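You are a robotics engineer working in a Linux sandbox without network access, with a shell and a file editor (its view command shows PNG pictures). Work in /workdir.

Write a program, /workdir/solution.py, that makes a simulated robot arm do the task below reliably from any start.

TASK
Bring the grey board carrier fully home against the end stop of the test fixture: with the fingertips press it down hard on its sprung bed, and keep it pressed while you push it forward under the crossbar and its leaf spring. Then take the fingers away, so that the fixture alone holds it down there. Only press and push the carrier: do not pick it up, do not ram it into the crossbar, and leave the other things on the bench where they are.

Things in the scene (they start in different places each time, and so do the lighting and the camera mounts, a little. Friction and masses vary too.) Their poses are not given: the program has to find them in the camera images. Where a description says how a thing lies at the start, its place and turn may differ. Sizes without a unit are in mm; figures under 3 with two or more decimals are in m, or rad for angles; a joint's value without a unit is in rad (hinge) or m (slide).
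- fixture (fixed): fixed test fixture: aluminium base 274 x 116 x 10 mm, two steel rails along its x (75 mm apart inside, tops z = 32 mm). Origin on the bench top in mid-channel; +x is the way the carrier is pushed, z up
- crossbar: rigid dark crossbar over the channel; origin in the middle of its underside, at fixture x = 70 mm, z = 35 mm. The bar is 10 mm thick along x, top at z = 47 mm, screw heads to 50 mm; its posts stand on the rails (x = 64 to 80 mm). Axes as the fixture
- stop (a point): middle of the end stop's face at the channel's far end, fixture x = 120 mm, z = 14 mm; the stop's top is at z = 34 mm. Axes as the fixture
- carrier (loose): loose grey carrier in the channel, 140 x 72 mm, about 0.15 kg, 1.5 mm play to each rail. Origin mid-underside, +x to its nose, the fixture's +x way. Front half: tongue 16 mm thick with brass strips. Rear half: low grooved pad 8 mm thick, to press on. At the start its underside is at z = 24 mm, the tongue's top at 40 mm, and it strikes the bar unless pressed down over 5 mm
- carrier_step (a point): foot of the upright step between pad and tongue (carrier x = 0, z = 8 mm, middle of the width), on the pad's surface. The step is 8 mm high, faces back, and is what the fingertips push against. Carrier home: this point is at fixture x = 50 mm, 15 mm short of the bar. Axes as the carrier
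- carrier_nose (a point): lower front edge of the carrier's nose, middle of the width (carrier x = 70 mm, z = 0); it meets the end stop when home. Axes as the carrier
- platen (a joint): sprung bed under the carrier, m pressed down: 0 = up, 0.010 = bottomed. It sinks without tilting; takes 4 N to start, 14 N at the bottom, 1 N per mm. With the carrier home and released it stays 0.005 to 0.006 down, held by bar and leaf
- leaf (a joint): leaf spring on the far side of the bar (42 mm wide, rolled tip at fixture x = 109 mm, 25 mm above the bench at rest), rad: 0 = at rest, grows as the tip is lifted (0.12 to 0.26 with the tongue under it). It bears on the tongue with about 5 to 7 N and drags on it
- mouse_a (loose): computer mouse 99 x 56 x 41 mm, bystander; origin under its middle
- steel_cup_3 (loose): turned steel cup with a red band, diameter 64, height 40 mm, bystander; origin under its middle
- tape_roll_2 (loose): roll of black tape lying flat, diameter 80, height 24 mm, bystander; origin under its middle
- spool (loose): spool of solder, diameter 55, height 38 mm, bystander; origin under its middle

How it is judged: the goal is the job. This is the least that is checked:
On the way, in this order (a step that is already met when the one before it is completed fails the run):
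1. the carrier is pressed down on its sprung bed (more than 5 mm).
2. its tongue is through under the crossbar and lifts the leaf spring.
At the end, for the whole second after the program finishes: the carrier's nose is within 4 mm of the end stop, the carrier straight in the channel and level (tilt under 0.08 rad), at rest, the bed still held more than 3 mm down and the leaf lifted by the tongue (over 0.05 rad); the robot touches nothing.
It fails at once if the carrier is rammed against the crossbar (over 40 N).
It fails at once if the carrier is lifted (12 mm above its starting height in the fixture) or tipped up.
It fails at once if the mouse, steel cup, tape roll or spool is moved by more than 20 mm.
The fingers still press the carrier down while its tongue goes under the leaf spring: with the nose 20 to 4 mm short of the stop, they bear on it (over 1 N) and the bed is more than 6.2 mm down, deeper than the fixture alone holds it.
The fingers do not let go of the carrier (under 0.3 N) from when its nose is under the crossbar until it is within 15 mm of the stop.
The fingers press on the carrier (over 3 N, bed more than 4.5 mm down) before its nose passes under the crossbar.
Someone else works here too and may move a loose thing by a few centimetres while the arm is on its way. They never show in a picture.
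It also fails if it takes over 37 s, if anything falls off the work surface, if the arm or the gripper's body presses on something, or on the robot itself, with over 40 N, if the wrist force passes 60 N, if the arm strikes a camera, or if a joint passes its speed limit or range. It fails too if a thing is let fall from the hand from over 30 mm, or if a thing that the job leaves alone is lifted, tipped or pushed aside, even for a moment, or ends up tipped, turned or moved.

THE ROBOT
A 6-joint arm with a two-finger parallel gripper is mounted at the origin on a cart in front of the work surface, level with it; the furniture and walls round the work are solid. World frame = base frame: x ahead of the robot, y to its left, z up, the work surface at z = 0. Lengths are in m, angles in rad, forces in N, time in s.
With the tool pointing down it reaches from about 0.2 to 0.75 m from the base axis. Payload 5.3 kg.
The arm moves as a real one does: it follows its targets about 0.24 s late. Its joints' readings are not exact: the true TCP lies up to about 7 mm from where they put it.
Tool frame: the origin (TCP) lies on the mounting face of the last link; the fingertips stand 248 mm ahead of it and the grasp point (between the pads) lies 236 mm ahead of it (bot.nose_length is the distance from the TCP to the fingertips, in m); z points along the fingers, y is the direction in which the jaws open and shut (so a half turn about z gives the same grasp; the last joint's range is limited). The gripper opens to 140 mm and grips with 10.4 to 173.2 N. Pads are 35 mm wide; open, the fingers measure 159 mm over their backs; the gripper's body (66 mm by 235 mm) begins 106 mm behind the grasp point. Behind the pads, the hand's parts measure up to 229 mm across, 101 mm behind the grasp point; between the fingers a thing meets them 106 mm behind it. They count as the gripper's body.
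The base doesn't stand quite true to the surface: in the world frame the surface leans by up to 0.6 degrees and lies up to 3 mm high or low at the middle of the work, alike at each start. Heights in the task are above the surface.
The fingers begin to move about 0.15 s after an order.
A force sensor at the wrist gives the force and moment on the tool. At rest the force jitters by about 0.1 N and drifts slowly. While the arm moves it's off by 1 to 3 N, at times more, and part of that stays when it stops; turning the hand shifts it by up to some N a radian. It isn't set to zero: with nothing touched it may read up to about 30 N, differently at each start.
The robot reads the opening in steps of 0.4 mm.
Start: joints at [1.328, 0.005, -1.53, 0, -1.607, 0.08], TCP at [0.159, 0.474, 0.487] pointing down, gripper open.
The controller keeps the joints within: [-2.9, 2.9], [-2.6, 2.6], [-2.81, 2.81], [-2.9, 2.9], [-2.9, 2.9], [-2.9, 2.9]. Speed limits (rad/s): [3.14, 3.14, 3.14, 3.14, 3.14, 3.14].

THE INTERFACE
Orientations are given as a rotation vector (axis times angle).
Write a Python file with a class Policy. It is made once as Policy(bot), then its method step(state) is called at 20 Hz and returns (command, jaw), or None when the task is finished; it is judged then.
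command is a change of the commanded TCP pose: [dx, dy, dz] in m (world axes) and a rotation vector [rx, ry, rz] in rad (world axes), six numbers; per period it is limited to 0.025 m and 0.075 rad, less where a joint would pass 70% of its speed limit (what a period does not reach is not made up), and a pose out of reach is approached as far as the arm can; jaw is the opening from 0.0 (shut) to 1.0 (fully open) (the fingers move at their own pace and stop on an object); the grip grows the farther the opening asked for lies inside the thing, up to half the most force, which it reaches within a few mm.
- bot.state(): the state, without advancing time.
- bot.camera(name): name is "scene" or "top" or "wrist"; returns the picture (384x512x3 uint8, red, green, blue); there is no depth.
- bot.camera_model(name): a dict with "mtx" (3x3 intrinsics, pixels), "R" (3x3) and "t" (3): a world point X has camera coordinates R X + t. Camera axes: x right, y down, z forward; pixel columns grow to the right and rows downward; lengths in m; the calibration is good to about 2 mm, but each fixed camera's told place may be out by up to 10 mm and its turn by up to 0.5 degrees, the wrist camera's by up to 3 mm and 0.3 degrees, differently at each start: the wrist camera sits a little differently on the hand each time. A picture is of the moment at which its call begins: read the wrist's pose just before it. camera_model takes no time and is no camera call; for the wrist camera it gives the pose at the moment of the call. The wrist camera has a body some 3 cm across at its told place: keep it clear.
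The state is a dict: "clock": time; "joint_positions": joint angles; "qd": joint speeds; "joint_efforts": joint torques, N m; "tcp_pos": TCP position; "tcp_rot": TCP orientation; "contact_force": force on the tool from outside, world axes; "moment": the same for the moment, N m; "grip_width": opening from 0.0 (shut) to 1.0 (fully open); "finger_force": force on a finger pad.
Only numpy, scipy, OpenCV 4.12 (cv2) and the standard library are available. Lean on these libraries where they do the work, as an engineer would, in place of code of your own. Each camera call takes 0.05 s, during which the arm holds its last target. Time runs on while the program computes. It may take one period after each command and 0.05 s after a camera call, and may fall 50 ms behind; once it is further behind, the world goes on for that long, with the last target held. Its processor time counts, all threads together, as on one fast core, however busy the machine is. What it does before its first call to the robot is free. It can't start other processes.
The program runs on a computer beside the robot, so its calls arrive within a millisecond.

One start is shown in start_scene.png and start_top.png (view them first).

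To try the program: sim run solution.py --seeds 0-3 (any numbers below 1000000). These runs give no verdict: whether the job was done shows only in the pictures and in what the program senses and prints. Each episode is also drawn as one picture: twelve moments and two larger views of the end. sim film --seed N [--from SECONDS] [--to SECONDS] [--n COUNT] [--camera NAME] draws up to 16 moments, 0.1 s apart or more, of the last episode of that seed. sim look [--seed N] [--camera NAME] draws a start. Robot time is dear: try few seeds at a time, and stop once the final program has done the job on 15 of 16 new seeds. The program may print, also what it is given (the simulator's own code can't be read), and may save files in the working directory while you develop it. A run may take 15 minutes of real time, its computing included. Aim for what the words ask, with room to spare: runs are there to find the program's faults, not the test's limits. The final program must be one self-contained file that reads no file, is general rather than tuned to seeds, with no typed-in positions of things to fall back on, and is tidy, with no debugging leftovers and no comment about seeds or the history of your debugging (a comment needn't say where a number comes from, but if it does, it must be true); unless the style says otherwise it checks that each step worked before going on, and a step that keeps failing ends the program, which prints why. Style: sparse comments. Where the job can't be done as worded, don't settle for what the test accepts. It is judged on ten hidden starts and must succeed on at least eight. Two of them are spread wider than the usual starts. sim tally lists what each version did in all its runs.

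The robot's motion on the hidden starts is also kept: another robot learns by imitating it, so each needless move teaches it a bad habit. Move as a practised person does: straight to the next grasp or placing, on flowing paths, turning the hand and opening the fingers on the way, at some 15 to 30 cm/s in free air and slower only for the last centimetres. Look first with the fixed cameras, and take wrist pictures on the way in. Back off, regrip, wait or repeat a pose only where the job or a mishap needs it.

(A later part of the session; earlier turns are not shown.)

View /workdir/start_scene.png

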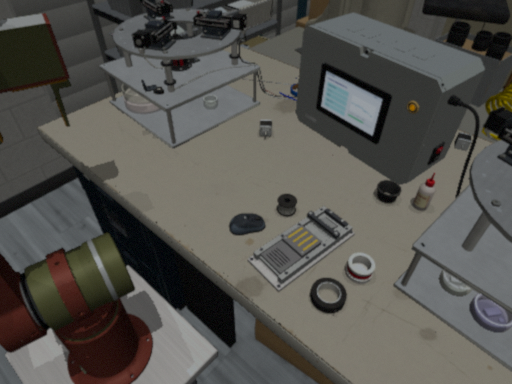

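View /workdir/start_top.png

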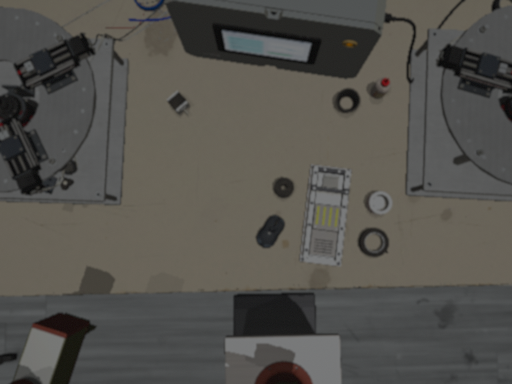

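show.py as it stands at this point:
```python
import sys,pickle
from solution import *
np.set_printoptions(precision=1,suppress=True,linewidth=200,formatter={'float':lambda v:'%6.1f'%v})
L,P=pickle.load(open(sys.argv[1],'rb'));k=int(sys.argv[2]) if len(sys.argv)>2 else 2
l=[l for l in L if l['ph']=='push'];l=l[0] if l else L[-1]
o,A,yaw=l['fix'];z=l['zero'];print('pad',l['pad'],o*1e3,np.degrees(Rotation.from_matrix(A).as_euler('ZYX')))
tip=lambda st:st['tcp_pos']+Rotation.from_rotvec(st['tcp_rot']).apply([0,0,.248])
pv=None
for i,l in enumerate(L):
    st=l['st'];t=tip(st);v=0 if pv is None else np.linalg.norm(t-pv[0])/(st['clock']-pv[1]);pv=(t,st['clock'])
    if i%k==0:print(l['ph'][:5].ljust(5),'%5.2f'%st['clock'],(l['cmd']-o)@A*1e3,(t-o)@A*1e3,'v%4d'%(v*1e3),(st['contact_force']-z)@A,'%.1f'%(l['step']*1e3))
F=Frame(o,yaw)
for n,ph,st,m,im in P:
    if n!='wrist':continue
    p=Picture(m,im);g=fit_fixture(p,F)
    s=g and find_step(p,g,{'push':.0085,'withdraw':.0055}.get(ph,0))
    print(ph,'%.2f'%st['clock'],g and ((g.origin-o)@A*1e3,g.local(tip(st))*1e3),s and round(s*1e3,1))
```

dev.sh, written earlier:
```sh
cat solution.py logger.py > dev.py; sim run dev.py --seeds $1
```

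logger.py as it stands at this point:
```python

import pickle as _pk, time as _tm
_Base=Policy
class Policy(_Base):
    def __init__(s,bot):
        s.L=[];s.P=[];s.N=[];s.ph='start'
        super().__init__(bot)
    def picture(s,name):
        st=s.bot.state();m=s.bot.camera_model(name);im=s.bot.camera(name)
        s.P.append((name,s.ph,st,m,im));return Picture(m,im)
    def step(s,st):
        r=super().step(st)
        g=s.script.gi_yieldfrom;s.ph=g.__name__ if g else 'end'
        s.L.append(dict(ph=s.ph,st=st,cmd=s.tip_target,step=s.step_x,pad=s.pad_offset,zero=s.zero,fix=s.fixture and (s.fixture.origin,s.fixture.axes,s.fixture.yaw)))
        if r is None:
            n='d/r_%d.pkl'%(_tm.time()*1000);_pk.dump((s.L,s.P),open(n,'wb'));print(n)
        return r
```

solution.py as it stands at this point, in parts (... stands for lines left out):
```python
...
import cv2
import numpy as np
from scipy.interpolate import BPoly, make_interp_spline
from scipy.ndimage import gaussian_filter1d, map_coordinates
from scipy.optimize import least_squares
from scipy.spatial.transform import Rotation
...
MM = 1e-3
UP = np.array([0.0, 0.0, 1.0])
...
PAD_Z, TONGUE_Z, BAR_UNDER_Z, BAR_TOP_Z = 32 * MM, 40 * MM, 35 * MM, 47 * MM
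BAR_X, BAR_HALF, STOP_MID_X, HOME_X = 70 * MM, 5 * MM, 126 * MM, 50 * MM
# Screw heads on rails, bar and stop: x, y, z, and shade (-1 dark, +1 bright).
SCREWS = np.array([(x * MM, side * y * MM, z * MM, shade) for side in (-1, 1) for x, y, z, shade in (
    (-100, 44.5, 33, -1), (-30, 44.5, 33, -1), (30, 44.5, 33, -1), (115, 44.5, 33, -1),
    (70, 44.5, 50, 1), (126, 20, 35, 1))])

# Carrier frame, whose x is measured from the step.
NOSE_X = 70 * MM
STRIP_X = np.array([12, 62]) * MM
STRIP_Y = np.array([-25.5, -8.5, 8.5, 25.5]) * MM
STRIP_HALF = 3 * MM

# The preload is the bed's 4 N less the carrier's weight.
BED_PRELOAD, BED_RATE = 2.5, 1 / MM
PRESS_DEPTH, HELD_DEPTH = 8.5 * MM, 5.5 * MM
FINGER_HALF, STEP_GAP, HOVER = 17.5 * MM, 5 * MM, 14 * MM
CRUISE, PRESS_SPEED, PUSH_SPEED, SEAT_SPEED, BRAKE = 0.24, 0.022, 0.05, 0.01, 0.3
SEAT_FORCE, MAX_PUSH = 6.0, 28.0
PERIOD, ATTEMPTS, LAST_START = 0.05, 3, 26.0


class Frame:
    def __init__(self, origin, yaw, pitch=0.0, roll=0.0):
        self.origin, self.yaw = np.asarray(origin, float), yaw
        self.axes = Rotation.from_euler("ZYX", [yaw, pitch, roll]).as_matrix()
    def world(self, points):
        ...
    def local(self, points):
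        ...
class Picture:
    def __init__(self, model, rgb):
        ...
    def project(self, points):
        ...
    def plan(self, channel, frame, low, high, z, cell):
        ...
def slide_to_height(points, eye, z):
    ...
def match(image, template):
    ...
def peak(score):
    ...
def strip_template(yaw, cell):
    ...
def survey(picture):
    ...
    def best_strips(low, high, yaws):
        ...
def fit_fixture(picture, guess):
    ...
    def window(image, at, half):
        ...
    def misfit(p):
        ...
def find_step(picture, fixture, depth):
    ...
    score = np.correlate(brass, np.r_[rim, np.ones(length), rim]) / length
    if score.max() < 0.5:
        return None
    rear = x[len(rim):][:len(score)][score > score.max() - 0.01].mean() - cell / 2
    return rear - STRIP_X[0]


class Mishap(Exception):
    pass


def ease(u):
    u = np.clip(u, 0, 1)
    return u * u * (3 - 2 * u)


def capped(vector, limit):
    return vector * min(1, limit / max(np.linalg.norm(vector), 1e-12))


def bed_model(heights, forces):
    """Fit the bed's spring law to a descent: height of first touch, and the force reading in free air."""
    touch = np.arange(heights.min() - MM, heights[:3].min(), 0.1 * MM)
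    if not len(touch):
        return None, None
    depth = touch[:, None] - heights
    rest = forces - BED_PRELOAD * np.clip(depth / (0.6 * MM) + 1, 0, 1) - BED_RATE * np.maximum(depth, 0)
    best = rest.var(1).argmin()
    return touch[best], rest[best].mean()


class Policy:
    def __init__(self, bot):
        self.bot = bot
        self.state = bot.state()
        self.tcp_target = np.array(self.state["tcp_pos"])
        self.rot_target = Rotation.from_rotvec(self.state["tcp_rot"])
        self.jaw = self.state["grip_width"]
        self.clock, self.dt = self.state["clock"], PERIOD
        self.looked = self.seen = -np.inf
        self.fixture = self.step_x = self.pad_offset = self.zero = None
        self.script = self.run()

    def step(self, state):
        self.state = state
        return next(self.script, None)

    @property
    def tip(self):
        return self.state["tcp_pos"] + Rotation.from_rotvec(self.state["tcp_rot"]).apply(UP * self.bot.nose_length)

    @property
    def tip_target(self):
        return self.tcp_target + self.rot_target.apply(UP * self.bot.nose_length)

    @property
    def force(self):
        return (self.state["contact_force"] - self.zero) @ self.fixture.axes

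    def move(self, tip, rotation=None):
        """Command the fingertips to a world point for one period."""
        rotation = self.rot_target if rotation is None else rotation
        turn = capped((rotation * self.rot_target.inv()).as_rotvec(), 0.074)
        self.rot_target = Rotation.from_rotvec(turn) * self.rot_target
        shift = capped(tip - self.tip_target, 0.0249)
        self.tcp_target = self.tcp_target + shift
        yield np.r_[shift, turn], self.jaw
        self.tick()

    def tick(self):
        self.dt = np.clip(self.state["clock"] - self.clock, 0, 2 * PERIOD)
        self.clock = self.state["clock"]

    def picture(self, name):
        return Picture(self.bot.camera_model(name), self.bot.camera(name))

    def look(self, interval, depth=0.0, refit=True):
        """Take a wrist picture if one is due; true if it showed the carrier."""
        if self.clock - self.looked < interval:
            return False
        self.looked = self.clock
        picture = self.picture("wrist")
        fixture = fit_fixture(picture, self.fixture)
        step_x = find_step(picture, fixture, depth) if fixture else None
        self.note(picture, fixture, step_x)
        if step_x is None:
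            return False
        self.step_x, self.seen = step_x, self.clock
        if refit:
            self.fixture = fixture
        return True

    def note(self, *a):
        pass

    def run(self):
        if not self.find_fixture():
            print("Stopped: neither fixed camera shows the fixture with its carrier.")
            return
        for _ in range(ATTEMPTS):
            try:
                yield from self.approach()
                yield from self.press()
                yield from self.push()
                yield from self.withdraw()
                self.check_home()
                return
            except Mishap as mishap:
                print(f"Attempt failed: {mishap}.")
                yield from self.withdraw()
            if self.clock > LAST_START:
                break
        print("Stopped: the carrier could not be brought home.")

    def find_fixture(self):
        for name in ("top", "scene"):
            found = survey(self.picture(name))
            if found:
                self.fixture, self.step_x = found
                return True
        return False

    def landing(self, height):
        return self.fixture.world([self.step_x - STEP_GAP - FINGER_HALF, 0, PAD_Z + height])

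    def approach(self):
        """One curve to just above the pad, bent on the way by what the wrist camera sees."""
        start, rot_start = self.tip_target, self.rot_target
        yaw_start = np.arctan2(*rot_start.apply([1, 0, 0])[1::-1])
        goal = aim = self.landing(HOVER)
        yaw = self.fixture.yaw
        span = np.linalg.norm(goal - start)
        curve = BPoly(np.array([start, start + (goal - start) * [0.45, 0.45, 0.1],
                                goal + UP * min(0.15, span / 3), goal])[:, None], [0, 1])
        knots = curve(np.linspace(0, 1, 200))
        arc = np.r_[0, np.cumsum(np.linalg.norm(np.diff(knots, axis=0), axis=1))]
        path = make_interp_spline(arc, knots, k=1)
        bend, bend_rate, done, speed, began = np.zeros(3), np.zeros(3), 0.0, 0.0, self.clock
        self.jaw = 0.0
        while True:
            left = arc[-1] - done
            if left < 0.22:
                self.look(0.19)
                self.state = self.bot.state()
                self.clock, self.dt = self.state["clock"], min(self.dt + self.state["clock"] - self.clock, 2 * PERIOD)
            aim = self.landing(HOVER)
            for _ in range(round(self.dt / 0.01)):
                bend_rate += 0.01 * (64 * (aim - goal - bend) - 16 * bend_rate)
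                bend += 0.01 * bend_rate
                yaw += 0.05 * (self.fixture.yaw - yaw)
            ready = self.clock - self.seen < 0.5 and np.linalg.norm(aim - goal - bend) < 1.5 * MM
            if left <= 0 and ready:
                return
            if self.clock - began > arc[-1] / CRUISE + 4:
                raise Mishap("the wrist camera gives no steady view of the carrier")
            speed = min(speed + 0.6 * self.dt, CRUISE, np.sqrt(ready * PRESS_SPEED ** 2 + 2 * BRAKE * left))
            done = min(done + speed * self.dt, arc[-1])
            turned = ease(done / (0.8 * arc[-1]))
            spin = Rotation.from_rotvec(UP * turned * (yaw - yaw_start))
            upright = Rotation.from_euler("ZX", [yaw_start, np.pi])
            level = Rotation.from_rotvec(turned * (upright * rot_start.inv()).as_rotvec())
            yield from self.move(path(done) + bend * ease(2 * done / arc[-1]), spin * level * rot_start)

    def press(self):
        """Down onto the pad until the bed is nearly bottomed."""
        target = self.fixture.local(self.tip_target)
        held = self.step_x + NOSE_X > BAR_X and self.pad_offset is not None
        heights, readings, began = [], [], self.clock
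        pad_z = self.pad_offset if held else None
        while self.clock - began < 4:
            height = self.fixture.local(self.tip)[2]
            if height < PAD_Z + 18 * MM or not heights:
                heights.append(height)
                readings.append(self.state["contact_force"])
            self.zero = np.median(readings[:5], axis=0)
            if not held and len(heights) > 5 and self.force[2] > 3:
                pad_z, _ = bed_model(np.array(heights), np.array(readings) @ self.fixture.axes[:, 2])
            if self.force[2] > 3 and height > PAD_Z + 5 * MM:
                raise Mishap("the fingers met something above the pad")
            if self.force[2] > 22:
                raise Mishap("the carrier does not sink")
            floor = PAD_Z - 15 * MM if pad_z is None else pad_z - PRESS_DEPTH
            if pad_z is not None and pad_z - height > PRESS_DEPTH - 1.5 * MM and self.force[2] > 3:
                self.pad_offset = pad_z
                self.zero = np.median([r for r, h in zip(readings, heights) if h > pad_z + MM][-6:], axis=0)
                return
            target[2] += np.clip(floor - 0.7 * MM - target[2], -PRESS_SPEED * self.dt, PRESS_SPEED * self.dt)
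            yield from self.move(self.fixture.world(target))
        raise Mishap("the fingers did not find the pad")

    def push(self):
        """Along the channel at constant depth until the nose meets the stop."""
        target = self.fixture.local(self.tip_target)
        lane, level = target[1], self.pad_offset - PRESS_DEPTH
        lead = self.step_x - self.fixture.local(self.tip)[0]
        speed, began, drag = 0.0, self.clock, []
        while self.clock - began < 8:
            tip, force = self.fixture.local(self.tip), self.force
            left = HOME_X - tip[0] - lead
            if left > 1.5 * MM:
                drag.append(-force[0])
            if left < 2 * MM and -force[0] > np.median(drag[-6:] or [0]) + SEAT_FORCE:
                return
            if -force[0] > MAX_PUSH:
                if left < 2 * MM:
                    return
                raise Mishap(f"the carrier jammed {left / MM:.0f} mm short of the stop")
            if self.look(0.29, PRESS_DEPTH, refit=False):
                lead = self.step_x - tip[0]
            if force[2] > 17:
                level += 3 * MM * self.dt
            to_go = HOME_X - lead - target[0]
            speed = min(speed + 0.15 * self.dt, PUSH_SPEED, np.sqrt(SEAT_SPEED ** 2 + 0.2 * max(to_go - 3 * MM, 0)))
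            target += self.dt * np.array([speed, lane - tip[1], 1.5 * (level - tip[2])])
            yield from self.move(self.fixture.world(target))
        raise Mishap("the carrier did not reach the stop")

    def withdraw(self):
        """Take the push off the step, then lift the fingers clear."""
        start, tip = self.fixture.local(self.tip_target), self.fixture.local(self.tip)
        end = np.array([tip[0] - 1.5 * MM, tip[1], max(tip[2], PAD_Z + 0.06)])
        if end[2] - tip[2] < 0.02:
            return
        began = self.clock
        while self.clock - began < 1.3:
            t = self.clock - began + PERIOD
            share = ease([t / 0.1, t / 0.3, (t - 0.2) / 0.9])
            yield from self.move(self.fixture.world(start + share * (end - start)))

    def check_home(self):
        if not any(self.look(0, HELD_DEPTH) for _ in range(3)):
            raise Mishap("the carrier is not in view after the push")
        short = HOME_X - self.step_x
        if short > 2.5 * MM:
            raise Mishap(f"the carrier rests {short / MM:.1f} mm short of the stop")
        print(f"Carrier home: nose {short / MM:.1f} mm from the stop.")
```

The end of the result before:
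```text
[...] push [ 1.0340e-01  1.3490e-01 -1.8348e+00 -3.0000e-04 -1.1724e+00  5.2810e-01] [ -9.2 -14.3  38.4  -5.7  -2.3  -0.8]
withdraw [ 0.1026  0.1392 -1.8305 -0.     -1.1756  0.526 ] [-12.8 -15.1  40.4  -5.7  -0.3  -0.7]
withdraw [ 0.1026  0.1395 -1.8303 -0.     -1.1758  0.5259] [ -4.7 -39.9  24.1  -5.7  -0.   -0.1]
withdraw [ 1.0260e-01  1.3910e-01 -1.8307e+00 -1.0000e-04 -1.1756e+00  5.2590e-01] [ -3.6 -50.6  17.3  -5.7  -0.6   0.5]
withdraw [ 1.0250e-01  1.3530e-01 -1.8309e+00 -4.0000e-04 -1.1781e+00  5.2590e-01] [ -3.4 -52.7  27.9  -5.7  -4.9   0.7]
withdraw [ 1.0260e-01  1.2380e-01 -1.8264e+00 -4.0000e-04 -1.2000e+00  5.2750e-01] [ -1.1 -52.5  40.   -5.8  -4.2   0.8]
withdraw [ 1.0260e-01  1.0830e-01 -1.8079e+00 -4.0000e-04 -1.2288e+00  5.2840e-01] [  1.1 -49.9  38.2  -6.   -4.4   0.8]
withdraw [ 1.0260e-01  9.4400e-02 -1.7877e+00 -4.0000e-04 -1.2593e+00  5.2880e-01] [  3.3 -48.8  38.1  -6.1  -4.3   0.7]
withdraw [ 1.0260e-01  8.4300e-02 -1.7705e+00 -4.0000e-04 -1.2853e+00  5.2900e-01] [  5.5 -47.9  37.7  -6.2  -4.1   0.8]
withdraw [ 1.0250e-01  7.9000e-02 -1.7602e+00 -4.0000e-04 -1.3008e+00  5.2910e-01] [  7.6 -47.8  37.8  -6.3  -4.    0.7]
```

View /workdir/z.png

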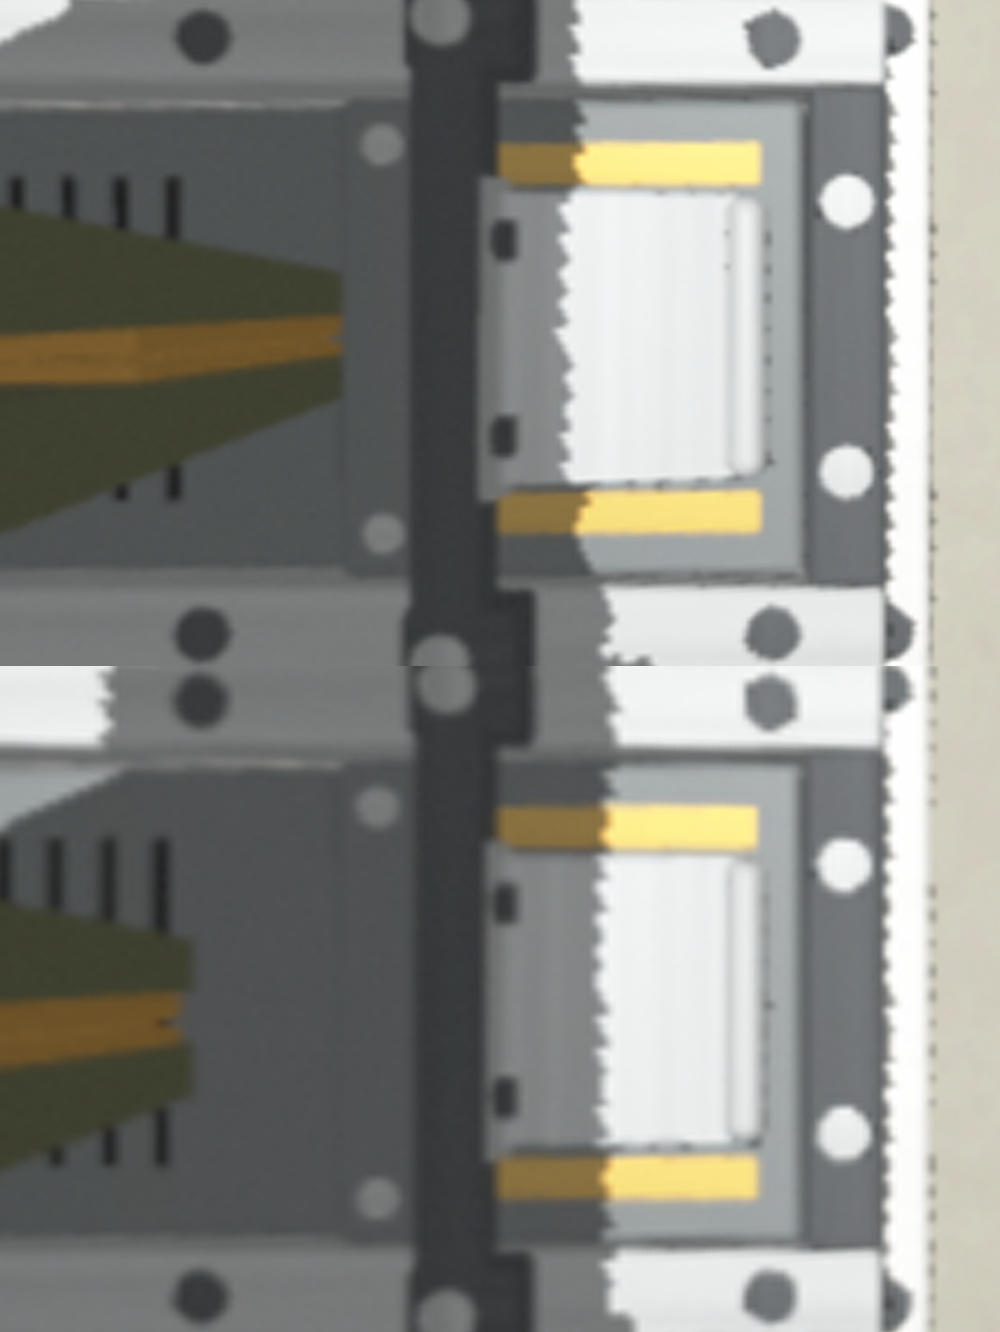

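```bash
cd /workdir; python3 - <<'E'
s=open('solution.py').read()
head=s[:s.index("class Mishap")]
head=head.replace("np.array([12, 62])","np.array([13, 63])")
head=head.replace("""FINGER_HALF, STEP_GAP, HOVER = 17.5 * MM, 5 * MM, 14 * MM
""","""FINGER_HALF, STEP_GAP, HOVER = 17.5 * MM, 3 * MM, 14 * MM
# Landing with some forward speed spares the elbow a reversal, and its stiction, under load.
GLIDE = 0.8
""").replace("PERIOD, ATTEMPTS, LAST_START = 0.05, 3, 26.0","PERIOD, LAG, ATTEMPTS, LAST_START = 0.05, 0.24, 3, 24.0")
body='''class Mishap(Exception):
    pass


def ease(u):
    u = np.clip(u, 0, 1)
    return u * u * (3 - 2 * u)


def capped(vector, limit):
    return vector * min(1, limit / max(np.linalg.norm(vector), 1e-12))


def touch_height(heights, forces):
    """Height at which a descent met the pad, by fitting the bed's spring law to the forces."""
    touch = np.arange(heights.min() - MM, heights.max(), 0.1 * MM)
    depth = touch[:, None] - heights
    spring = BED_PRELOAD * np.clip(depth / (0.6 * MM) + 1, 0, 1) + BED_RATE * np.maximum(depth, 0)
    return touch[(forces - spring).var(1).argmin()]


class HeightServo:
    """Ramps the fingertips to a height and holds them there against load and joint friction."""

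    def __init__(self, target, height):
        self.ramp, self.expected, self.trim = target, height, 0.0

    def command(self, level, height, force, dt):
        # On the bottomed bed, excess force stands for the depth that the arm is trying to reach.
        height -= max(force - BOTTOM_FORCE, 0) / ARM_STIFFNESS
        self.expected += (self.ramp - self.expected) * dt / LAG
        error = self.expected - height
        self.trim = np.clip(self.trim + 3.5 * error * dt, -8 * MM, 8 * MM)
        self.ramp += np.clip(level - self.ramp, -PRESS_SPEED * dt, PRESS_SPEED * dt)
        return self.ramp + self.trim + 0.6 * error


class Policy:
    def __init__(self, bot):
        self.bot = bot
        self.state = bot.state()
        self.tcp_target = np.array(self.state["tcp_pos"])
        self.rot_target = Rotation.from_rotvec(self.state["tcp_rot"])
        self.commanded = self.state["clock"]
        self.looked = self.seen = -np.inf
        self.fixture = self.step_x = self.pad_z = self.zero = None
        self.fitted = False
        self.script = self.run()

    def step(self, state):
        self.state = state
        return next(self.script, None)

    @property
    def clock(self):
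        return self.state["clock"]

    @property
    def dt(self):
        return np.clip(self.clock - self.commanded, PERIOD, 2 * PERIOD)

    @property
    def tip(self):
        return self.state["tcp_pos"] + Rotation.from_rotvec(self.state["tcp_rot"]).apply(UP * self.bot.nose_length)

    @property
    def tip_target(self):
        return self.tcp_target + self.rot_target.apply(UP * self.bot.nose_length)

    @property
    def force(self):
        return (self.state["contact_force"] - self.zero) @ self.fixture.axes

    def move(self, tip, rotation=None):
        """The command that takes the shut fingertips toward a world point."""
        rotation = self.rot_target if rotation is None else rotation
        turn = capped((rotation * self.rot_target.inv()).as_rotvec(), 0.074)
        self.rot_target = Rotation.from_rotvec(turn) * self.rot_target
        shift = capped(tip - self.tip_target, 0.0249)
        self.tcp_target = self.tcp_target + shift
        self.commanded = self.clock
        return np.r_[shift, turn], 0.0

    def picture(self, name):
        return Picture(self.bot.camera_model(name), self.bot.camera(name))

    def look(self, interval, depth=0.0, touching=False):
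        """Take a wrist picture if one is due. Returns the step's lead over the fingertips, if it was seen."""
        if self.clock - self.looked < interval:
            return None
        self.looked, tip = self.clock, self.tip
        picture = self.picture("wrist")
        fixture = fit_fixture(picture, self.fixture)
        if fixture and touching:
            drift = fixture.world(self.fixture.local(tip)) - tip
            self.fixture.origin = self.fixture.origin + capped(drift / 2, 0.4 * MM)
        elif fixture:
            self.fixture, self.fitted = fixture, True
        step_x = find_step(picture, fixture or self.fixture, depth) if self.fitted else None
        self.state = self.bot.state()
        if step_x is None:
            return None
        self.step_x, self.seen = step_x, self.clock
        return step_x - self.fixture.local(tip)[0]

    def run(self):
        if not self.find_fixture():
            print("Stopped: neither fixed camera shows the fixture with its carrier.")
            return
        for _ in range(ATTEMPTS):
            try:
                yield from self.approach()
                servo = yield from self.press()
                yield from self.push(servo)
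                yield from self.withdraw()
                self.check_home()
                return
            except Mishap as mishap:
                print(f"Attempt failed: {mishap}.")
                yield from self.withdraw()
            if self.clock > LAST_START:
                break
        print("Stopped: the carrier could not be brought home.")

    def find_fixture(self):
        for name in ("top", "scene"):
            found = survey(self.picture(name))
            if found:
                self.fixture, self.step_x = found
                return True
        return False

    def glide_point(self, height):
        return self.fixture.world([self.step_x - STEP_GAP - FINGER_HALF - GLIDE * height, 0, PAD_Z + height])

    def approach(self):
        """One curve to just above the pad, bent on the way by what the wrist camera sees."""
        start, rot_start = self.tip_target, self.rot_target
        yaw_start = np.arctan2(*rot_start.apply([1, 0, 0])[1::-1])
        tilt = (Rotation.from_euler("ZX", [yaw_start, np.pi]) * rot_start.inv()).as_rotvec()
        goal, yaw = self.glide_point(HOVER), self.fixture.yaw
        corners = [start, start + (goal - start) * [0.4, 0.4, 0.1],
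                   self.glide_point(HOVER + np.linalg.norm(goal - start) / 6), goal]
        knots = BPoly(np.array(corners)[:, None], [0, 1])(np.linspace(0, 1, 200))
        arc = np.r_[0, np.cumsum(np.linalg.norm(np.diff(knots, axis=0), axis=1))]
        path, length = make_interp_spline(arc, knots, k=1), arc[-1]
        bend, bend_rate, done, speed = np.zeros(3), np.zeros(3), 0.0, 0.0
        deadline = self.clock + length / CRUISE + 4
        while self.clock < deadline:
            left = length - done
            if left < 0.22:
                self.look(0.19)
            wanted = self.glide_point(HOVER) - goal
            for _ in range(round(self.dt / 0.01)):
                bend_rate += 0.01 * (64 * (wanted - bend) - 16 * bend_rate)
                bend += 0.01 * bend_rate
                yaw += 0.05 * (self.fixture.yaw - yaw)
            ready = self.clock - self.seen < 0.5 and np.linalg.norm(wanted - bend) < 1.5 * MM
            if left <= 0 and ready:
                return
            end_speed = PRESS_SPEED * np.hypot(1, GLIDE) if ready else 0
            speed = min(speed + 0.6 * self.dt, CRUISE, np.sqrt(end_speed ** 2 + 2 * BRAKE * left))
            done = min(done + speed * self.dt, length)
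            turned = ease(done / (0.8 * length))
            rotation = Rotation.from_rotvec(UP * turned * (yaw - yaw_start)) * Rotation.from_rotvec(turned * tilt)
            yield self.move(path(done) + bend * ease(2 * done / length), rotation * rot_start)
        raise Mishap("the wrist camera gives no steady view of the carrier")

    def press(self):
        """Glide onto the pad and sink the bed nearly to the bottom, with the nose kept short of the bar."""
        target, aimed = self.fixture.local(self.tip_target), self.step_x
        room = BAR_X - BAR_HALF - NOSE_X - self.step_x
        limit = self.step_x - STEP_GAP - FINGER_HALF + max(room - 2 * MM, 0)
        held = room < -BAR_HALF and self.pad_z is not None
        heights, readings, servo = [], [], None
        deadline = self.clock + 4
        while self.clock < deadline:
            height = self.fixture.local(self.tip)[2]
            if height > PAD_Z + HOVER:
                heights, readings = heights[-2:], readings[-2:]
            heights.append(height)
            readings.append(self.state["contact_force"])
            if not servo:
                self.zero = np.median(readings, axis=0)
            if height > PAD_Z + 8 * MM:
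                self.look(0.19, touching=True)
                if abs(self.step_x - aimed) > 4 * MM:
                    raise Mishap("the carrier was moved")
            force = self.force
            if np.linalg.norm(force) > MAX_FORCE or (force[2] > 4 and height > PAD_Z + 5 * MM):
                raise Mishap("the fingers met something that does not give")
            if not servo and force[2] > 3 and height < PAD_Z + 5 * MM:
                servo = HeightServo(target[2], height)
            if servo:
                if not held:
                    self.pad_z = touch_height(np.array(heights), np.array(readings) @ self.fixture.axes[:, 2])
                if self.pad_z - height > PRESS_DEPTH - 1.5 * MM and force[2] > 3:
                    return servo
                target[2] = servo.command(self.pad_z - PRESS_DEPTH, height, force[2], self.dt)
            else:
                target[2] = max(target[2] - PRESS_SPEED * self.dt, PAD_Z - 13 * MM)
            target[0] = min(target[0] + GLIDE * PRESS_SPEED * self.dt, limit)
            yield self.move(self.fixture.world(target))
        raise Mishap("the bed did not go down")

    def push(self, servo):
        """Along the channel at constant depth until the nose meets the stop."""
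        target = self.fixture.local(self.tip_target)
        lead, lane = STEP_GAP + FINGER_HALF, self.fixture.local(self.tip)[1]
        speed, drag = GLIDE * PRESS_SPEED, [0.0]
        deadline = self.clock + 8
        while self.clock < deadline:
            lead = self.look(0.29, PRESS_DEPTH, touching=True) or lead
            tip, force = self.fixture.local(self.tip), self.force
            left = HOME_X - lead - tip[0]
            if left > 1.5 * MM:
                drag.append(-force[0])
            if left < 2 * MM and -force[0] > min(np.median(drag[-6:]) + SEAT_FORCE, MAX_FORCE):
                return
            if -force[0] > MAX_FORCE:
                raise Mishap(f"the carrier jammed {left / MM:.0f} mm short of the stop")
            to_go = max(HOME_X - lead - target[0], 0)
            speed = min(speed + 0.12 * self.dt, PUSH_SPEED, np.sqrt(SEAT_SPEED ** 2 + 0.12 * to_go))
            target[:2] += self.dt * np.array([speed, lane - tip[1]])
            target[2] = servo.command(self.pad_z - PRESS_DEPTH, tip[2], force[2], self.dt)
            yield self.move(self.fixture.world(target))
        raise Mishap("the carrier did not reach the stop")

    def withdraw(self):
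        """Take the push off the step, then lift the fingers clear."""
        start, tip = self.fixture.local(self.tip_target), self.fixture.local(self.tip)
        if tip[2] > PAD_Z + 0.04:
            return
        end = np.array([tip[0] - 1.5 * MM, tip[1], PAD_Z + 0.07])
        began = self.clock
        while self.clock - began < 1.1:
            t = self.clock - began + PERIOD
            yield self.move(self.fixture.world(start + ease([t / 0.1, t / 0.3, (t - 0.1) / 0.75]) * (end - start)))

    def check_home(self):
        if all(self.look(0, HELD_DEPTH) is None for _ in range(3)):
            raise Mishap("the carrier is not in view after the push")
        short = HOME_X - self.step_x
        if short > 2.5 * MM:
            raise Mishap(f"the carrier rests {short / MM:.1f} mm short of the stop")
        print(f"Carrier home: nose {short / MM:.1f} mm from the stop.")
'''
head=head.replace("SEAT_FORCE, MAX_PUSH = 6.0, 28.0","SEAT_FORCE, BOTTOM_FORCE, MAX_FORCE, ARM_STIFFNESS = 6.0, 14.0, 28.0, 8 / MM")
open('solution.py','w').write(head+body)
E
sed -i 's/s.pad_offset/s.pad_z/' logger.py
cat > plot.py <<'E'
import sys,pickle,glob
from solution import *
n=int(sys.argv[1]);rows=[];ends=[]
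tip=lambda st:st['tcp_pos']+Rotation.from_rotvec(st['tcp_rot']).apply([0,0,.248])
for fn in sorted(glob.glob('d/r_*'))[-n:]:
    L,P=pickle.load(open(fn,'rb'))
    C=[l for l in L if l['ph'] in('press','push','withdraw') and l['zero'] is not None];pad=L[-1]['pad']
    if pad is None: print(fn,'no pad');continue
    t=np.array([l['st']['clock'] for l in C]);t0=t[0]
    T=np.array([(tip(l['st'])-l['fix'][0])@l['fix'][1] for l in C])*1e3;K=np.array([(l['cmd']-l['fix'][0])@l['fix'][1] for l in C])*1e3
    F=np.array([(l['st']['contact_force']-L[-1]['zero'])@l['fix'][1] for l in C]);S=np.array([l['step'] for l in C])*1e3
    im=np.full((260,640,3),255,np.uint8)
    for v in range(-15,31,5):cv2.line(im,(0,170-v*6),(640,170-v*6),(200,200,200) if v else (0,0,0));cv2.putText(im,str(v),(0,170-v*6),0,.35,(0,0,0))
    for y,c in((pad*1e3-T[:,2],(0,0,0)),(pad*1e3-K[:,2],(150,150,150)),(F[:,2],(255,0,0)),(-F[:,0],(0,0,255)),(F[:,1],(0,170,0)),(T[:,1],(0,200,200)),(T[:,0]/4,(200,0,200))):
        cv2.polylines(im,[np.c_[(t-t0)*100,170-y*6].astype(np.int32)],0,c,1,cv2.LINE_AA)
    rows.append(im)
    pu=np.array([l['ph']=='push' for l in C]);i=np.where(pu)[0][-1];lead=50-T[i,0]
    leaf=pu&(T[:,0]+lead>29);d=pad*1e3-T[:,2];o,A,y=L[-1]['fix']
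    W=[p for p in P if p[0]=='wrist'];ok=''.join(('+' if fit_fixture(Picture(p[3],p[4]),Frame(o,y)) else '-') for p in W)
    s0=[l['step'] for l in L if l['ph']=='appro'+'ach']
    print(fn[-10:],'xy %.0f %.0f yaw %.0f step0 %.1f/%.1f pad %.1f | depth push %.1f..%.1f leaf %.1f..%.1f Fz leaf min %.1f max %.1f Fx %.1f Fy %.1f lead %.1f y %.1f end %.1f t %.1f'%(*o[:2]*1e3,np.degrees(y),s0[0]*1e3,s0[-1]*1e3,pad*1e3,d[pu][3:].min(),d[pu].max(),d[leaf].min(),d[leaf].max(),F[leaf,2].min(),F[:,2].max(),-F[:,0].min(),abs(F[:,1]).max(),lead,T[i,1],L[-1]['step']*1e3,L[-1]['st']['clock']),ok)
    ends.append(cv2.resize(np.hstack([W[-2][4][20:240,170:350],W[-1][4][20:240,170:350]])[...,::-1],None,fx=1.3,fy=1.3))
for nm,R,k in(('m.png',rows,2),('z.png',ends,4)):
    R+=[R[0]*0]*(-len(R)%k);cv2.imwrite(nm,np.vstack([np.hstack(R[i:i+k]) for i in range(0,len(R),k)]))
E
bash dev.sh 0-3; python3 plot.py 4
```

View /workdir/m.png

View /workdir/z.png

```text
seed 0: ran (8.4 s)
  peaks (forces smoothed over 0.04 s; joint_speed as a share of its limit): {'wrist_N': 22.52, 'joint_speed': 0.25}
  printed:
    Carrier home: nose -0.4 mm from the stop.
    d/r_1799221304757.pkl
seed 1: ran (8.9 s)
  peaks (forces smoothed over 0.04 s; joint_speed as a share of its limit): {'wrist_N': 22.49, 'joint_speed': 0.18}
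  printed:
    Carrier home: nose -0.1 mm from the stop.
    d/r_1799221305640.pkl
seed 2: ran (8.5 s)
  peaks (forces smoothed over 0.04 s; joint_speed as a share of its limit): {'wrist_N': 17.06, 'joint_speed': 0.21}
  printed:
    Carrier home: nose -0.4 mm from the stop.
    d/r_1799221311564.pkl
seed 3: ran (8.75 s)
  peaks (forces smoothed over 0.04 s; joint_speed as a share of its limit): {'wrist_N': 27.26, 'joint_speed': 0.2}
  printed:
    Carrier home: nose -0.0 mm from the stop.
    d/r_1799221305130.pkl
seed 0 drawn, picture: /workdir/pics/film_7_0.png
seed 1 drawn, picture: /workdir/pics/film_7_1.png
seed 2 drawn, picture: /workdir/pics/film_7_2.png
seed 3 drawn, picture: /workdir/pics/film_7_3.png
4 run
304757.pkl xy 479 28 yaw -24 step0 -19.0/-19.5 pad 31.2 | depth push 8.0..9.4 leaf 8.5..9.4 Fz leaf min 5.9 max 10.6 Fx 19.3 Fy 6.7 lead 14.1 y 1.3 end 50.4 t 7.0 +++++++++++++++++
305130.pkl xy 485 60 yaw 5 step0 -41.0/-41.9 pad 30.0 | depth push 8.0..8.8 leaf 8.6..8.7 Fz leaf min 8.9 max 19.5 Fx 18.8 Fy 4.2 lead 15.7 y 0.2 end 50.0 t 7.4 -+++++++++++++++++
305640.pkl xy 567 71 yaw 24 step0 -33.0/-35.2 pad 31.2 | depth push 7.8..9.2 leaf 8.5..9.2 Fz leaf min 6.4 max 13.5 Fx 18.8 Fy 3.3 lead 14.8 y -0.7 end 50.1 t 7.5 -++++++++++++-++++
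311564.pkl xy 533 28 yaw -21 step0 -24.0/-26.2 pad 32.9 | depth push 8.0..9.3 leaf 8.5..9.3 Fz leaf min 4.6 max 9.9 Fx 14.9 Fy 4.4 lead 16.0 y 0.0 end 50.4 t 7.2 +--++++++++++++++
```

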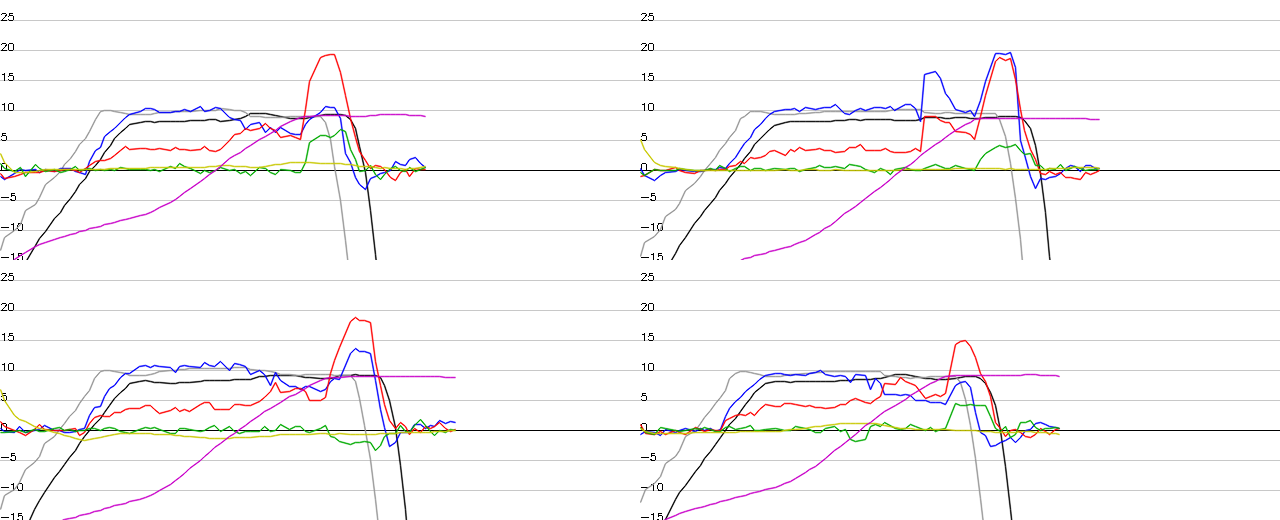

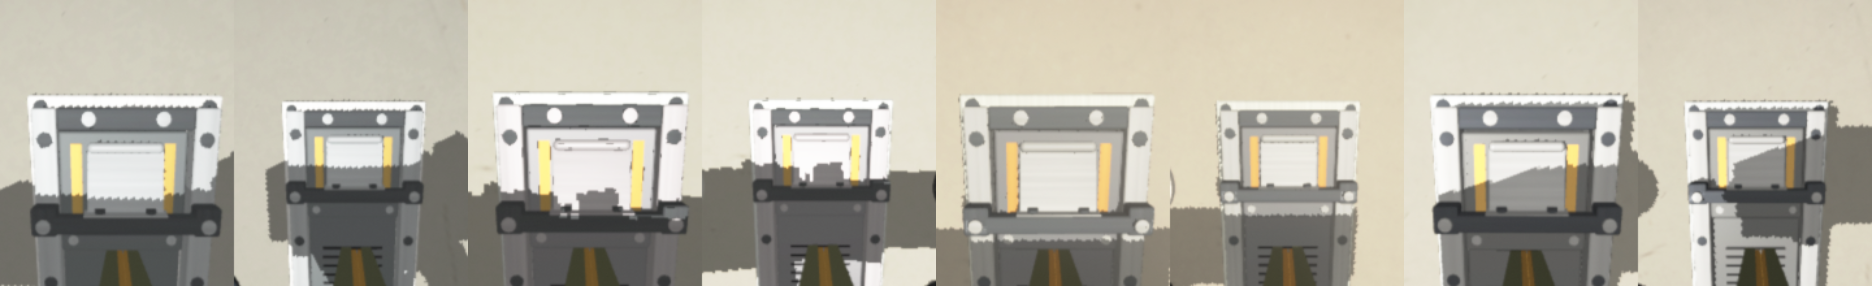

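```bash
cd /workdir; python3 show.py d/r_1799221305130.pkl 1 | awk '$2>3.6' | cut -c1-130 | head -70
cat > depth.py <<'E'
import sys,pickle,glob
from solution import *
for fn in sorted(glob.glob('d/r_*'))[-int(sys.argv[1]):]:
    L,P=pickle.load(open(fn,'rb'));o,A,y=L[-1]['fix'];out=[]
    for n,ph,st,m,im in P[1:]:
        p=Picture(m,im);g=fit_fixture(p,Frame(o,y))
        if not g: continue
        e=g.local(p.eye)
        if e[2]>.34:continue
        s=find_step(p,g,.005)
        if s is None: continue
        x=np.arange(s+.016,s+.060,.0005);x=x[(x<.054)|(x>.083)]
        if len(x)<20:continue
        c=[]
        for sy in(-1,1):
            yy=sy*.0255+np.arange(-.0065,.0065,.0001)
            px=p.project(g.world(np.stack(np.broadcast_arrays(x[:,None],yy[None],.034),-1)))
            v=map_coordinates(p.yellow,[px[...,1],px[...,0]],order=1).mean(0);v=np.clip((v-v.min())/np.ptp(v)-.3,0,.4)
            c.append((v*yy).sum()/v.sum())
        out.append((ph,s,(c[1]-c[0]),e[2]))
    w0=np.mean([w*(ez-.04)/(ez-.034) for ph,s,w,ez in out if ph in('approach',)][-3:])
    print(fn[-10:],'w0 %.2f'%(w0*1e3),' '.join('%s%.0f:%.1f'%(ph[:2],s*1e3,(.04-(ez-w0/w*(ez-.034)))*1e3) for ph,s,w,ez in out))
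E
python3 depth.py 4
```

```text
press  3.65 [ -57.0   -0.2   24.5] [ -61.8   -0.0   31.1] v  28 [  -0.6   -0.3    1.1] -42.2
press  3.70 [ -56.2   -0.2   23.4] [ -61.0   -0.0   30.0] v  26 [  -0.8    0.2    2.1] -42.2
press  3.75 [ -55.3   -0.2   21.4] [ -60.2   -0.0   29.0] v  26 [  -1.4    0.6    3.3] -42.2
press  3.80 [ -54.4   -0.2   21.0] [ -59.2   -0.0   27.9] v  28 [  -1.1    0.6    4.3] -42.2
press  3.85 [ -53.5   -0.2   20.2] [ -58.2   -0.0   26.9] v  29 [  -2.1   -0.1    5.4] -42.2
press  3.90 [ -52.6   -0.2   20.1] [ -57.3   -0.0   25.8] v  29 [  -1.9    0.2    6.7] -42.2
press  3.95 [ -51.8   -0.2   20.2] [ -56.4   -0.0   24.7] v  27 [  -2.1    0.3    7.5] -42.2
press  4.00 [ -50.9   -0.2   20.3] [ -55.5   -0.0   23.8] v  25 [  -2.4   -0.1    8.5] -42.2
press  4.05 [ -50.0   -0.2   20.5] [ -54.6   -0.0   23.1] v  22 [  -3.1    0.0    9.2] -42.2
push   4.10 [ -46.9   -0.3   20.8] [ -53.7   -0.0   22.6] v  20 [  -3.2    0.2    9.7] -35.2
push   4.20 [ -45.1   -0.3   20.9] [ -51.9    0.0   22.1] v  18 [  -2.4    0.1   10.0] -35.2
push   4.25 [ -43.1   -0.3   20.8] [ -51.1   -0.0   22.0] v  17 [  -3.4    0.3   10.0] -35.2
push   4.30 [ -40.7   -0.3   20.8] [ -49.9   -0.0   22.0] v  23 [  -3.1    0.2   10.3] -35.2
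push   4.35 [ -38.2   -0.3   20.7] [ -48.5   -0.0   22.0] v  28 [  -3.7   -0.3    9.7] -35.2
push   4.40 [ -33.1   -0.4   20.7] [ -46.8   -0.0   22.1] v  32 [  -3.2    0.1   10.4] -28.5
push   4.50 [ -30.6   -0.4   20.6] [ -43.1   -0.1   22.1] v  36 [  -3.4    0.4   10.1] -28.5
push   4.55 [ -28.1   -0.4   20.6] [ -41.3   -0.1   22.1] v  36 [  -3.5    0.8   10.3] -28.5
push   4.60 [ -25.6   -0.4   20.5] [ -39.1   -0.1   22.1] v  43 [  -3.3    0.4   10.5] -28.5
push   4.65 [ -23.1   -0.4   20.4] [ -36.7   -0.1   22.1] v  48 [  -3.2    0.5   10.4] -28.5
push   4.70 [ -18.1   -0.4   20.7] [ -34.2   -0.1   22.1] v  50 [  -2.9    0.5   10.9] -15.6
push   4.80 [ -15.6   -0.4   20.6] [ -29.3   -0.1   22.0] v  48 [  -3.1    0.3    9.4] -15.6
push   4.85 [ -13.1   -0.4   20.6] [ -27.0   -0.2   22.0] v  44 [  -3.7    0.9    9.3] -15.6
push   4.90 [ -10.6   -0.4   20.6] [ -24.5   -0.2   22.0] v  49 [  -3.8    0.7   10.0] -15.6
push   4.95 [  -8.1   -0.4   20.5] [ -21.9   -0.2   22.0] v  52 [  -4.2    0.6   10.2] -15.6
push   5.00 [  -3.1   -0.5   20.7] [ -19.3   -0.2   22.1] v  53 [  -3.3    0.0    9.9] -0.9
push   5.10 [  -0.6   -0.5   20.7] [ -14.2   -0.2   22.1] v  50 [  -3.2   -0.5   10.5] -0.9
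push   5.15 [   1.9   -0.5   20.7] [ -11.8   -0.2   22.1] v  47 [  -3.3    0.2   10.4] -0.9
push   5.20 [   4.4   -0.5   20.7] [  -9.2   -0.2   22.1] v  52 [  -3.6   -0.0   10.2] -0.9
push   5.25 [   6.9   -0.5   20.6] [  -6.4   -0.2   22.2] v  55 [  -3.1   -0.7   10.7] -0.9
push   5.30 [  11.9   -0.5   20.5] [  -3.6   -0.2   22.2] v  55 [  -2.9    0.1    9.9] 14.6
push   5.40 [  14.4   -0.5   20.4] [   1.6   -0.1   22.2] v  52 [  -3.0    0.4   10.9] 14.6
push   5.45 [  16.7   -0.5   20.4] [   4.1   -0.1   22.2] v  48 [  -3.0    0.1   11.0] 14.6
push   5.50 [  18.9   -0.5   20.4] [   6.7   -0.1   22.2] v  53 [  -3.6   -0.0   10.2] 14.6
push   5.55 [  20.9   -0.5   20.4] [   9.5   -0.1   22.2] v  54 [  -3.1   -0.1    8.0] 14.6
push   5.60 [  25.0   -0.6   21.2] [  11.9   -0.1   22.0] v  48 [  -8.9    0.2   16.0] 28.1
push   5.70 [  26.7   -0.6   21.3] [  17.0   -0.1   22.0] v  50 [  -9.0    1.0   16.4] 28.1
push   5.75 [  28.2   -0.6   21.3] [  19.3   -0.1   22.0] v  45 [  -8.2    0.6   15.3] 28.1
push   5.80 [  29.6   -0.6   21.2] [  21.7   -0.1   22.1] v  48 [  -7.9    0.2   12.7] 28.1
push   5.85 [  30.8   -0.7   21.2] [  24.0   -0.1   22.1] v  46 [  -7.9    0.3   12.0] 28.1
push   5.90 [  33.1   -0.7   21.5] [  26.3   -0.0   22.2] v  45 [  -6.4    0.8   10.0] 42.1
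push   6.00 [  33.8   -0.7   21.5] [  30.2   -0.0   22.2] v  38 [  -6.3    0.3    9.6] 42.1
push   6.05 [  34.4   -0.8   21.5] [  31.8   -0.0   22.2] v  32 [  -5.9    0.0   10.0] 42.1
push   6.10 [  34.9   -0.8   21.5] [  33.4   -0.0   22.3] v  31 [  -5.1   -0.1    8.9] 42.1
push   6.15 [  35.4   -0.8   21.5] [  34.3   -0.1   22.3] v  18 [  -8.9    1.7   11.6] 42.1
withd  6.20 [  34.1   -0.7   21.5] [  34.4   -0.1   22.2] v   0 [ -12.4    2.7   14.7] 50.5
withd  6.30 [  32.9   -0.6   21.5] [  34.4   -0.1   22.2] v   0 [ -18.0    3.7   19.3] 50.5
withd  6.35 [  32.9   -0.4   22.6] [  34.4   -0.1   22.2] v   0 [ -18.8    4.1   19.5] 50.5
withd  6.40 [  32.9   -0.3   25.5] [  34.4   -0.1   22.2] v   0 [ -18.2    3.8   19.3] 50.5
withd  6.45 [  32.9   -0.1   30.0] [  34.4   -0.1   22.2] v   0 [ -18.5    3.8   19.5] 50.5
withd  6.50 [  32.9   -0.1   35.8] [  34.4   -0.1   22.2] v   0 [ -15.0    4.2   17.1] 50.5
withd  6.55 [  32.9   -0.1   42.6] [  34.3   -0.1   22.3] v   1 [ -10.1    3.2    4.9] 50.5
withd  6.60 [  32.9   -0.1   50.2] [  34.3   -0.1   22.8] v  10 [  -6.5    2.6    2.5] 50.5
withd  6.65 [  32.9   -0.1   58.2] [  34.3   -0.1   24.2] v  27 [  -3.4    2.7   -1.0] 50.5
withd  6.70 [  32.9   -0.1   66.3] [  34.2   -0.2   26.9] v  55 [  -1.8    0.7   -3.1] 50.5
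withd  6.75 [  32.9   -0.1   74.3] [  34.2   -0.2   31.6] v  93 [   0.6    0.8   -1.5] 50.5
withd  6.80 [  32.9   -0.1   81.9] [  34.3   -0.1   38.0] v 128 [   0.8   -0.1   -1.5] 50.5
withd  6.85 [  32.9   -0.1   88.7] [  34.5   -0.1   45.5] v 148 [   0.3    0.3   -1.3] 50.5
withd  6.90 [  32.9   -0.1   94.5] [  34.6   -0.0   53.3] v 157 [   0.7    0.2   -1.1] 50.5
withd  6.95 [  32.9   -0.1   99.0] [  34.6    0.0   61.3] v 159 [   0.4    0.9   -0.5] 50.5
withd  7.00 [  32.9   -0.1  101.9] [  34.6    0.1   69.1] v 156 [   1.3   -0.0    0.2] 50.5
withd  7.05 [  32.9   -0.1  103.0] [  34.6    0.1   76.5] v 146 [   1.2    0.3    0.8] 50.5
withd  7.10 [  32.9   -0.1  103.0] [  34.5    0.1   83.1] v 132 [   1.4    0.6    0.6] 50.5
withd  7.15 [  32.9   -0.1  103.0] [  34.4    0.1   88.7] v 112 [   1.6    0.3   -0.3] 50.5
withd  7.20 [  32.9   -0.1  103.0] [  34.3    0.1   93.2] v  88 [   0.4   -0.0    0.8] 50.5
withd  7.25 [  32.9   -0.1  103.0] [  34.1    0.1   96.4] v  64 [   0.7    0.2    0.7] 50.5
withd  7.30 [  32.9   -0.1  103.0] [  33.8    0.1   98.6] v  45 [   0.4    0.1    0.2] 50.5
withd  7.35 [  32.9   -0.1  103.0] [  33.6    0.1  100.1] v  30 [   0.0    0.2    0.3] 50.5
end    7.40 [  32.9   -0.1  103.0] [  33.4    0.0  101.1] v  20 [   0.2    0.2   -0.2] 50.0
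press 4.10 (array([   0.2,   -0.1,    0.3]), array([ -53.8,    0.1,   22.5])) -33.9
push 4.40 (array([   0.0,   -0.2,    0.2]), array([ -46.9,    0.1,   21.8])) -28.5
304757.pkl w0 52.17 ap-18:-0.1 ap-19:-0.2 ap-19:0.2 pr-20:-0.2 pr-20:-0.4 pr-20:-0.2 pr-12:7.5 pu-5:8.0 pu7:8.1 pu23:8.0 pu31:9.4 pu43:7.7 pu51:7.5 wi50:4.6
305130.pkl w0 52.14 ap-41:-0.1 ap-42:0.1 pr-42:-0.0 pr-43:-0.5 pr-43:-0.3 pr-35:8.3 pu-28:8.8 pu-15:8.9 pu-0:9.2 pu15:9.1 pu29:9.8 pu43:8.9 pu50:9.5 wi50:5.6
305640.pkl w0 52.19 ap-34:0.0 ap-35:-0.2 ap-35:0.1 pr-35:0.2 pr-36:-0.0 pr-36:-0.1 pr-27:8.5 pu-19:8.1 pu-5:8.4 pu12:8.7 pu34:9.5 pu45:9.1 pu50:9.6 wi50:5.2
311564.pkl w0 52.19 ap-25:0.2 ap-25:0.1 ap-26:-0.3 pr-27:-0.1 pr-27:-0.2 pr-27:-0.3 pr-20:7.7 pu-12:8.0 pu1:8.0 pu17:8.1 pu26:8.2 pu39:8.5 pu49:7.8 wi50:5.0
```

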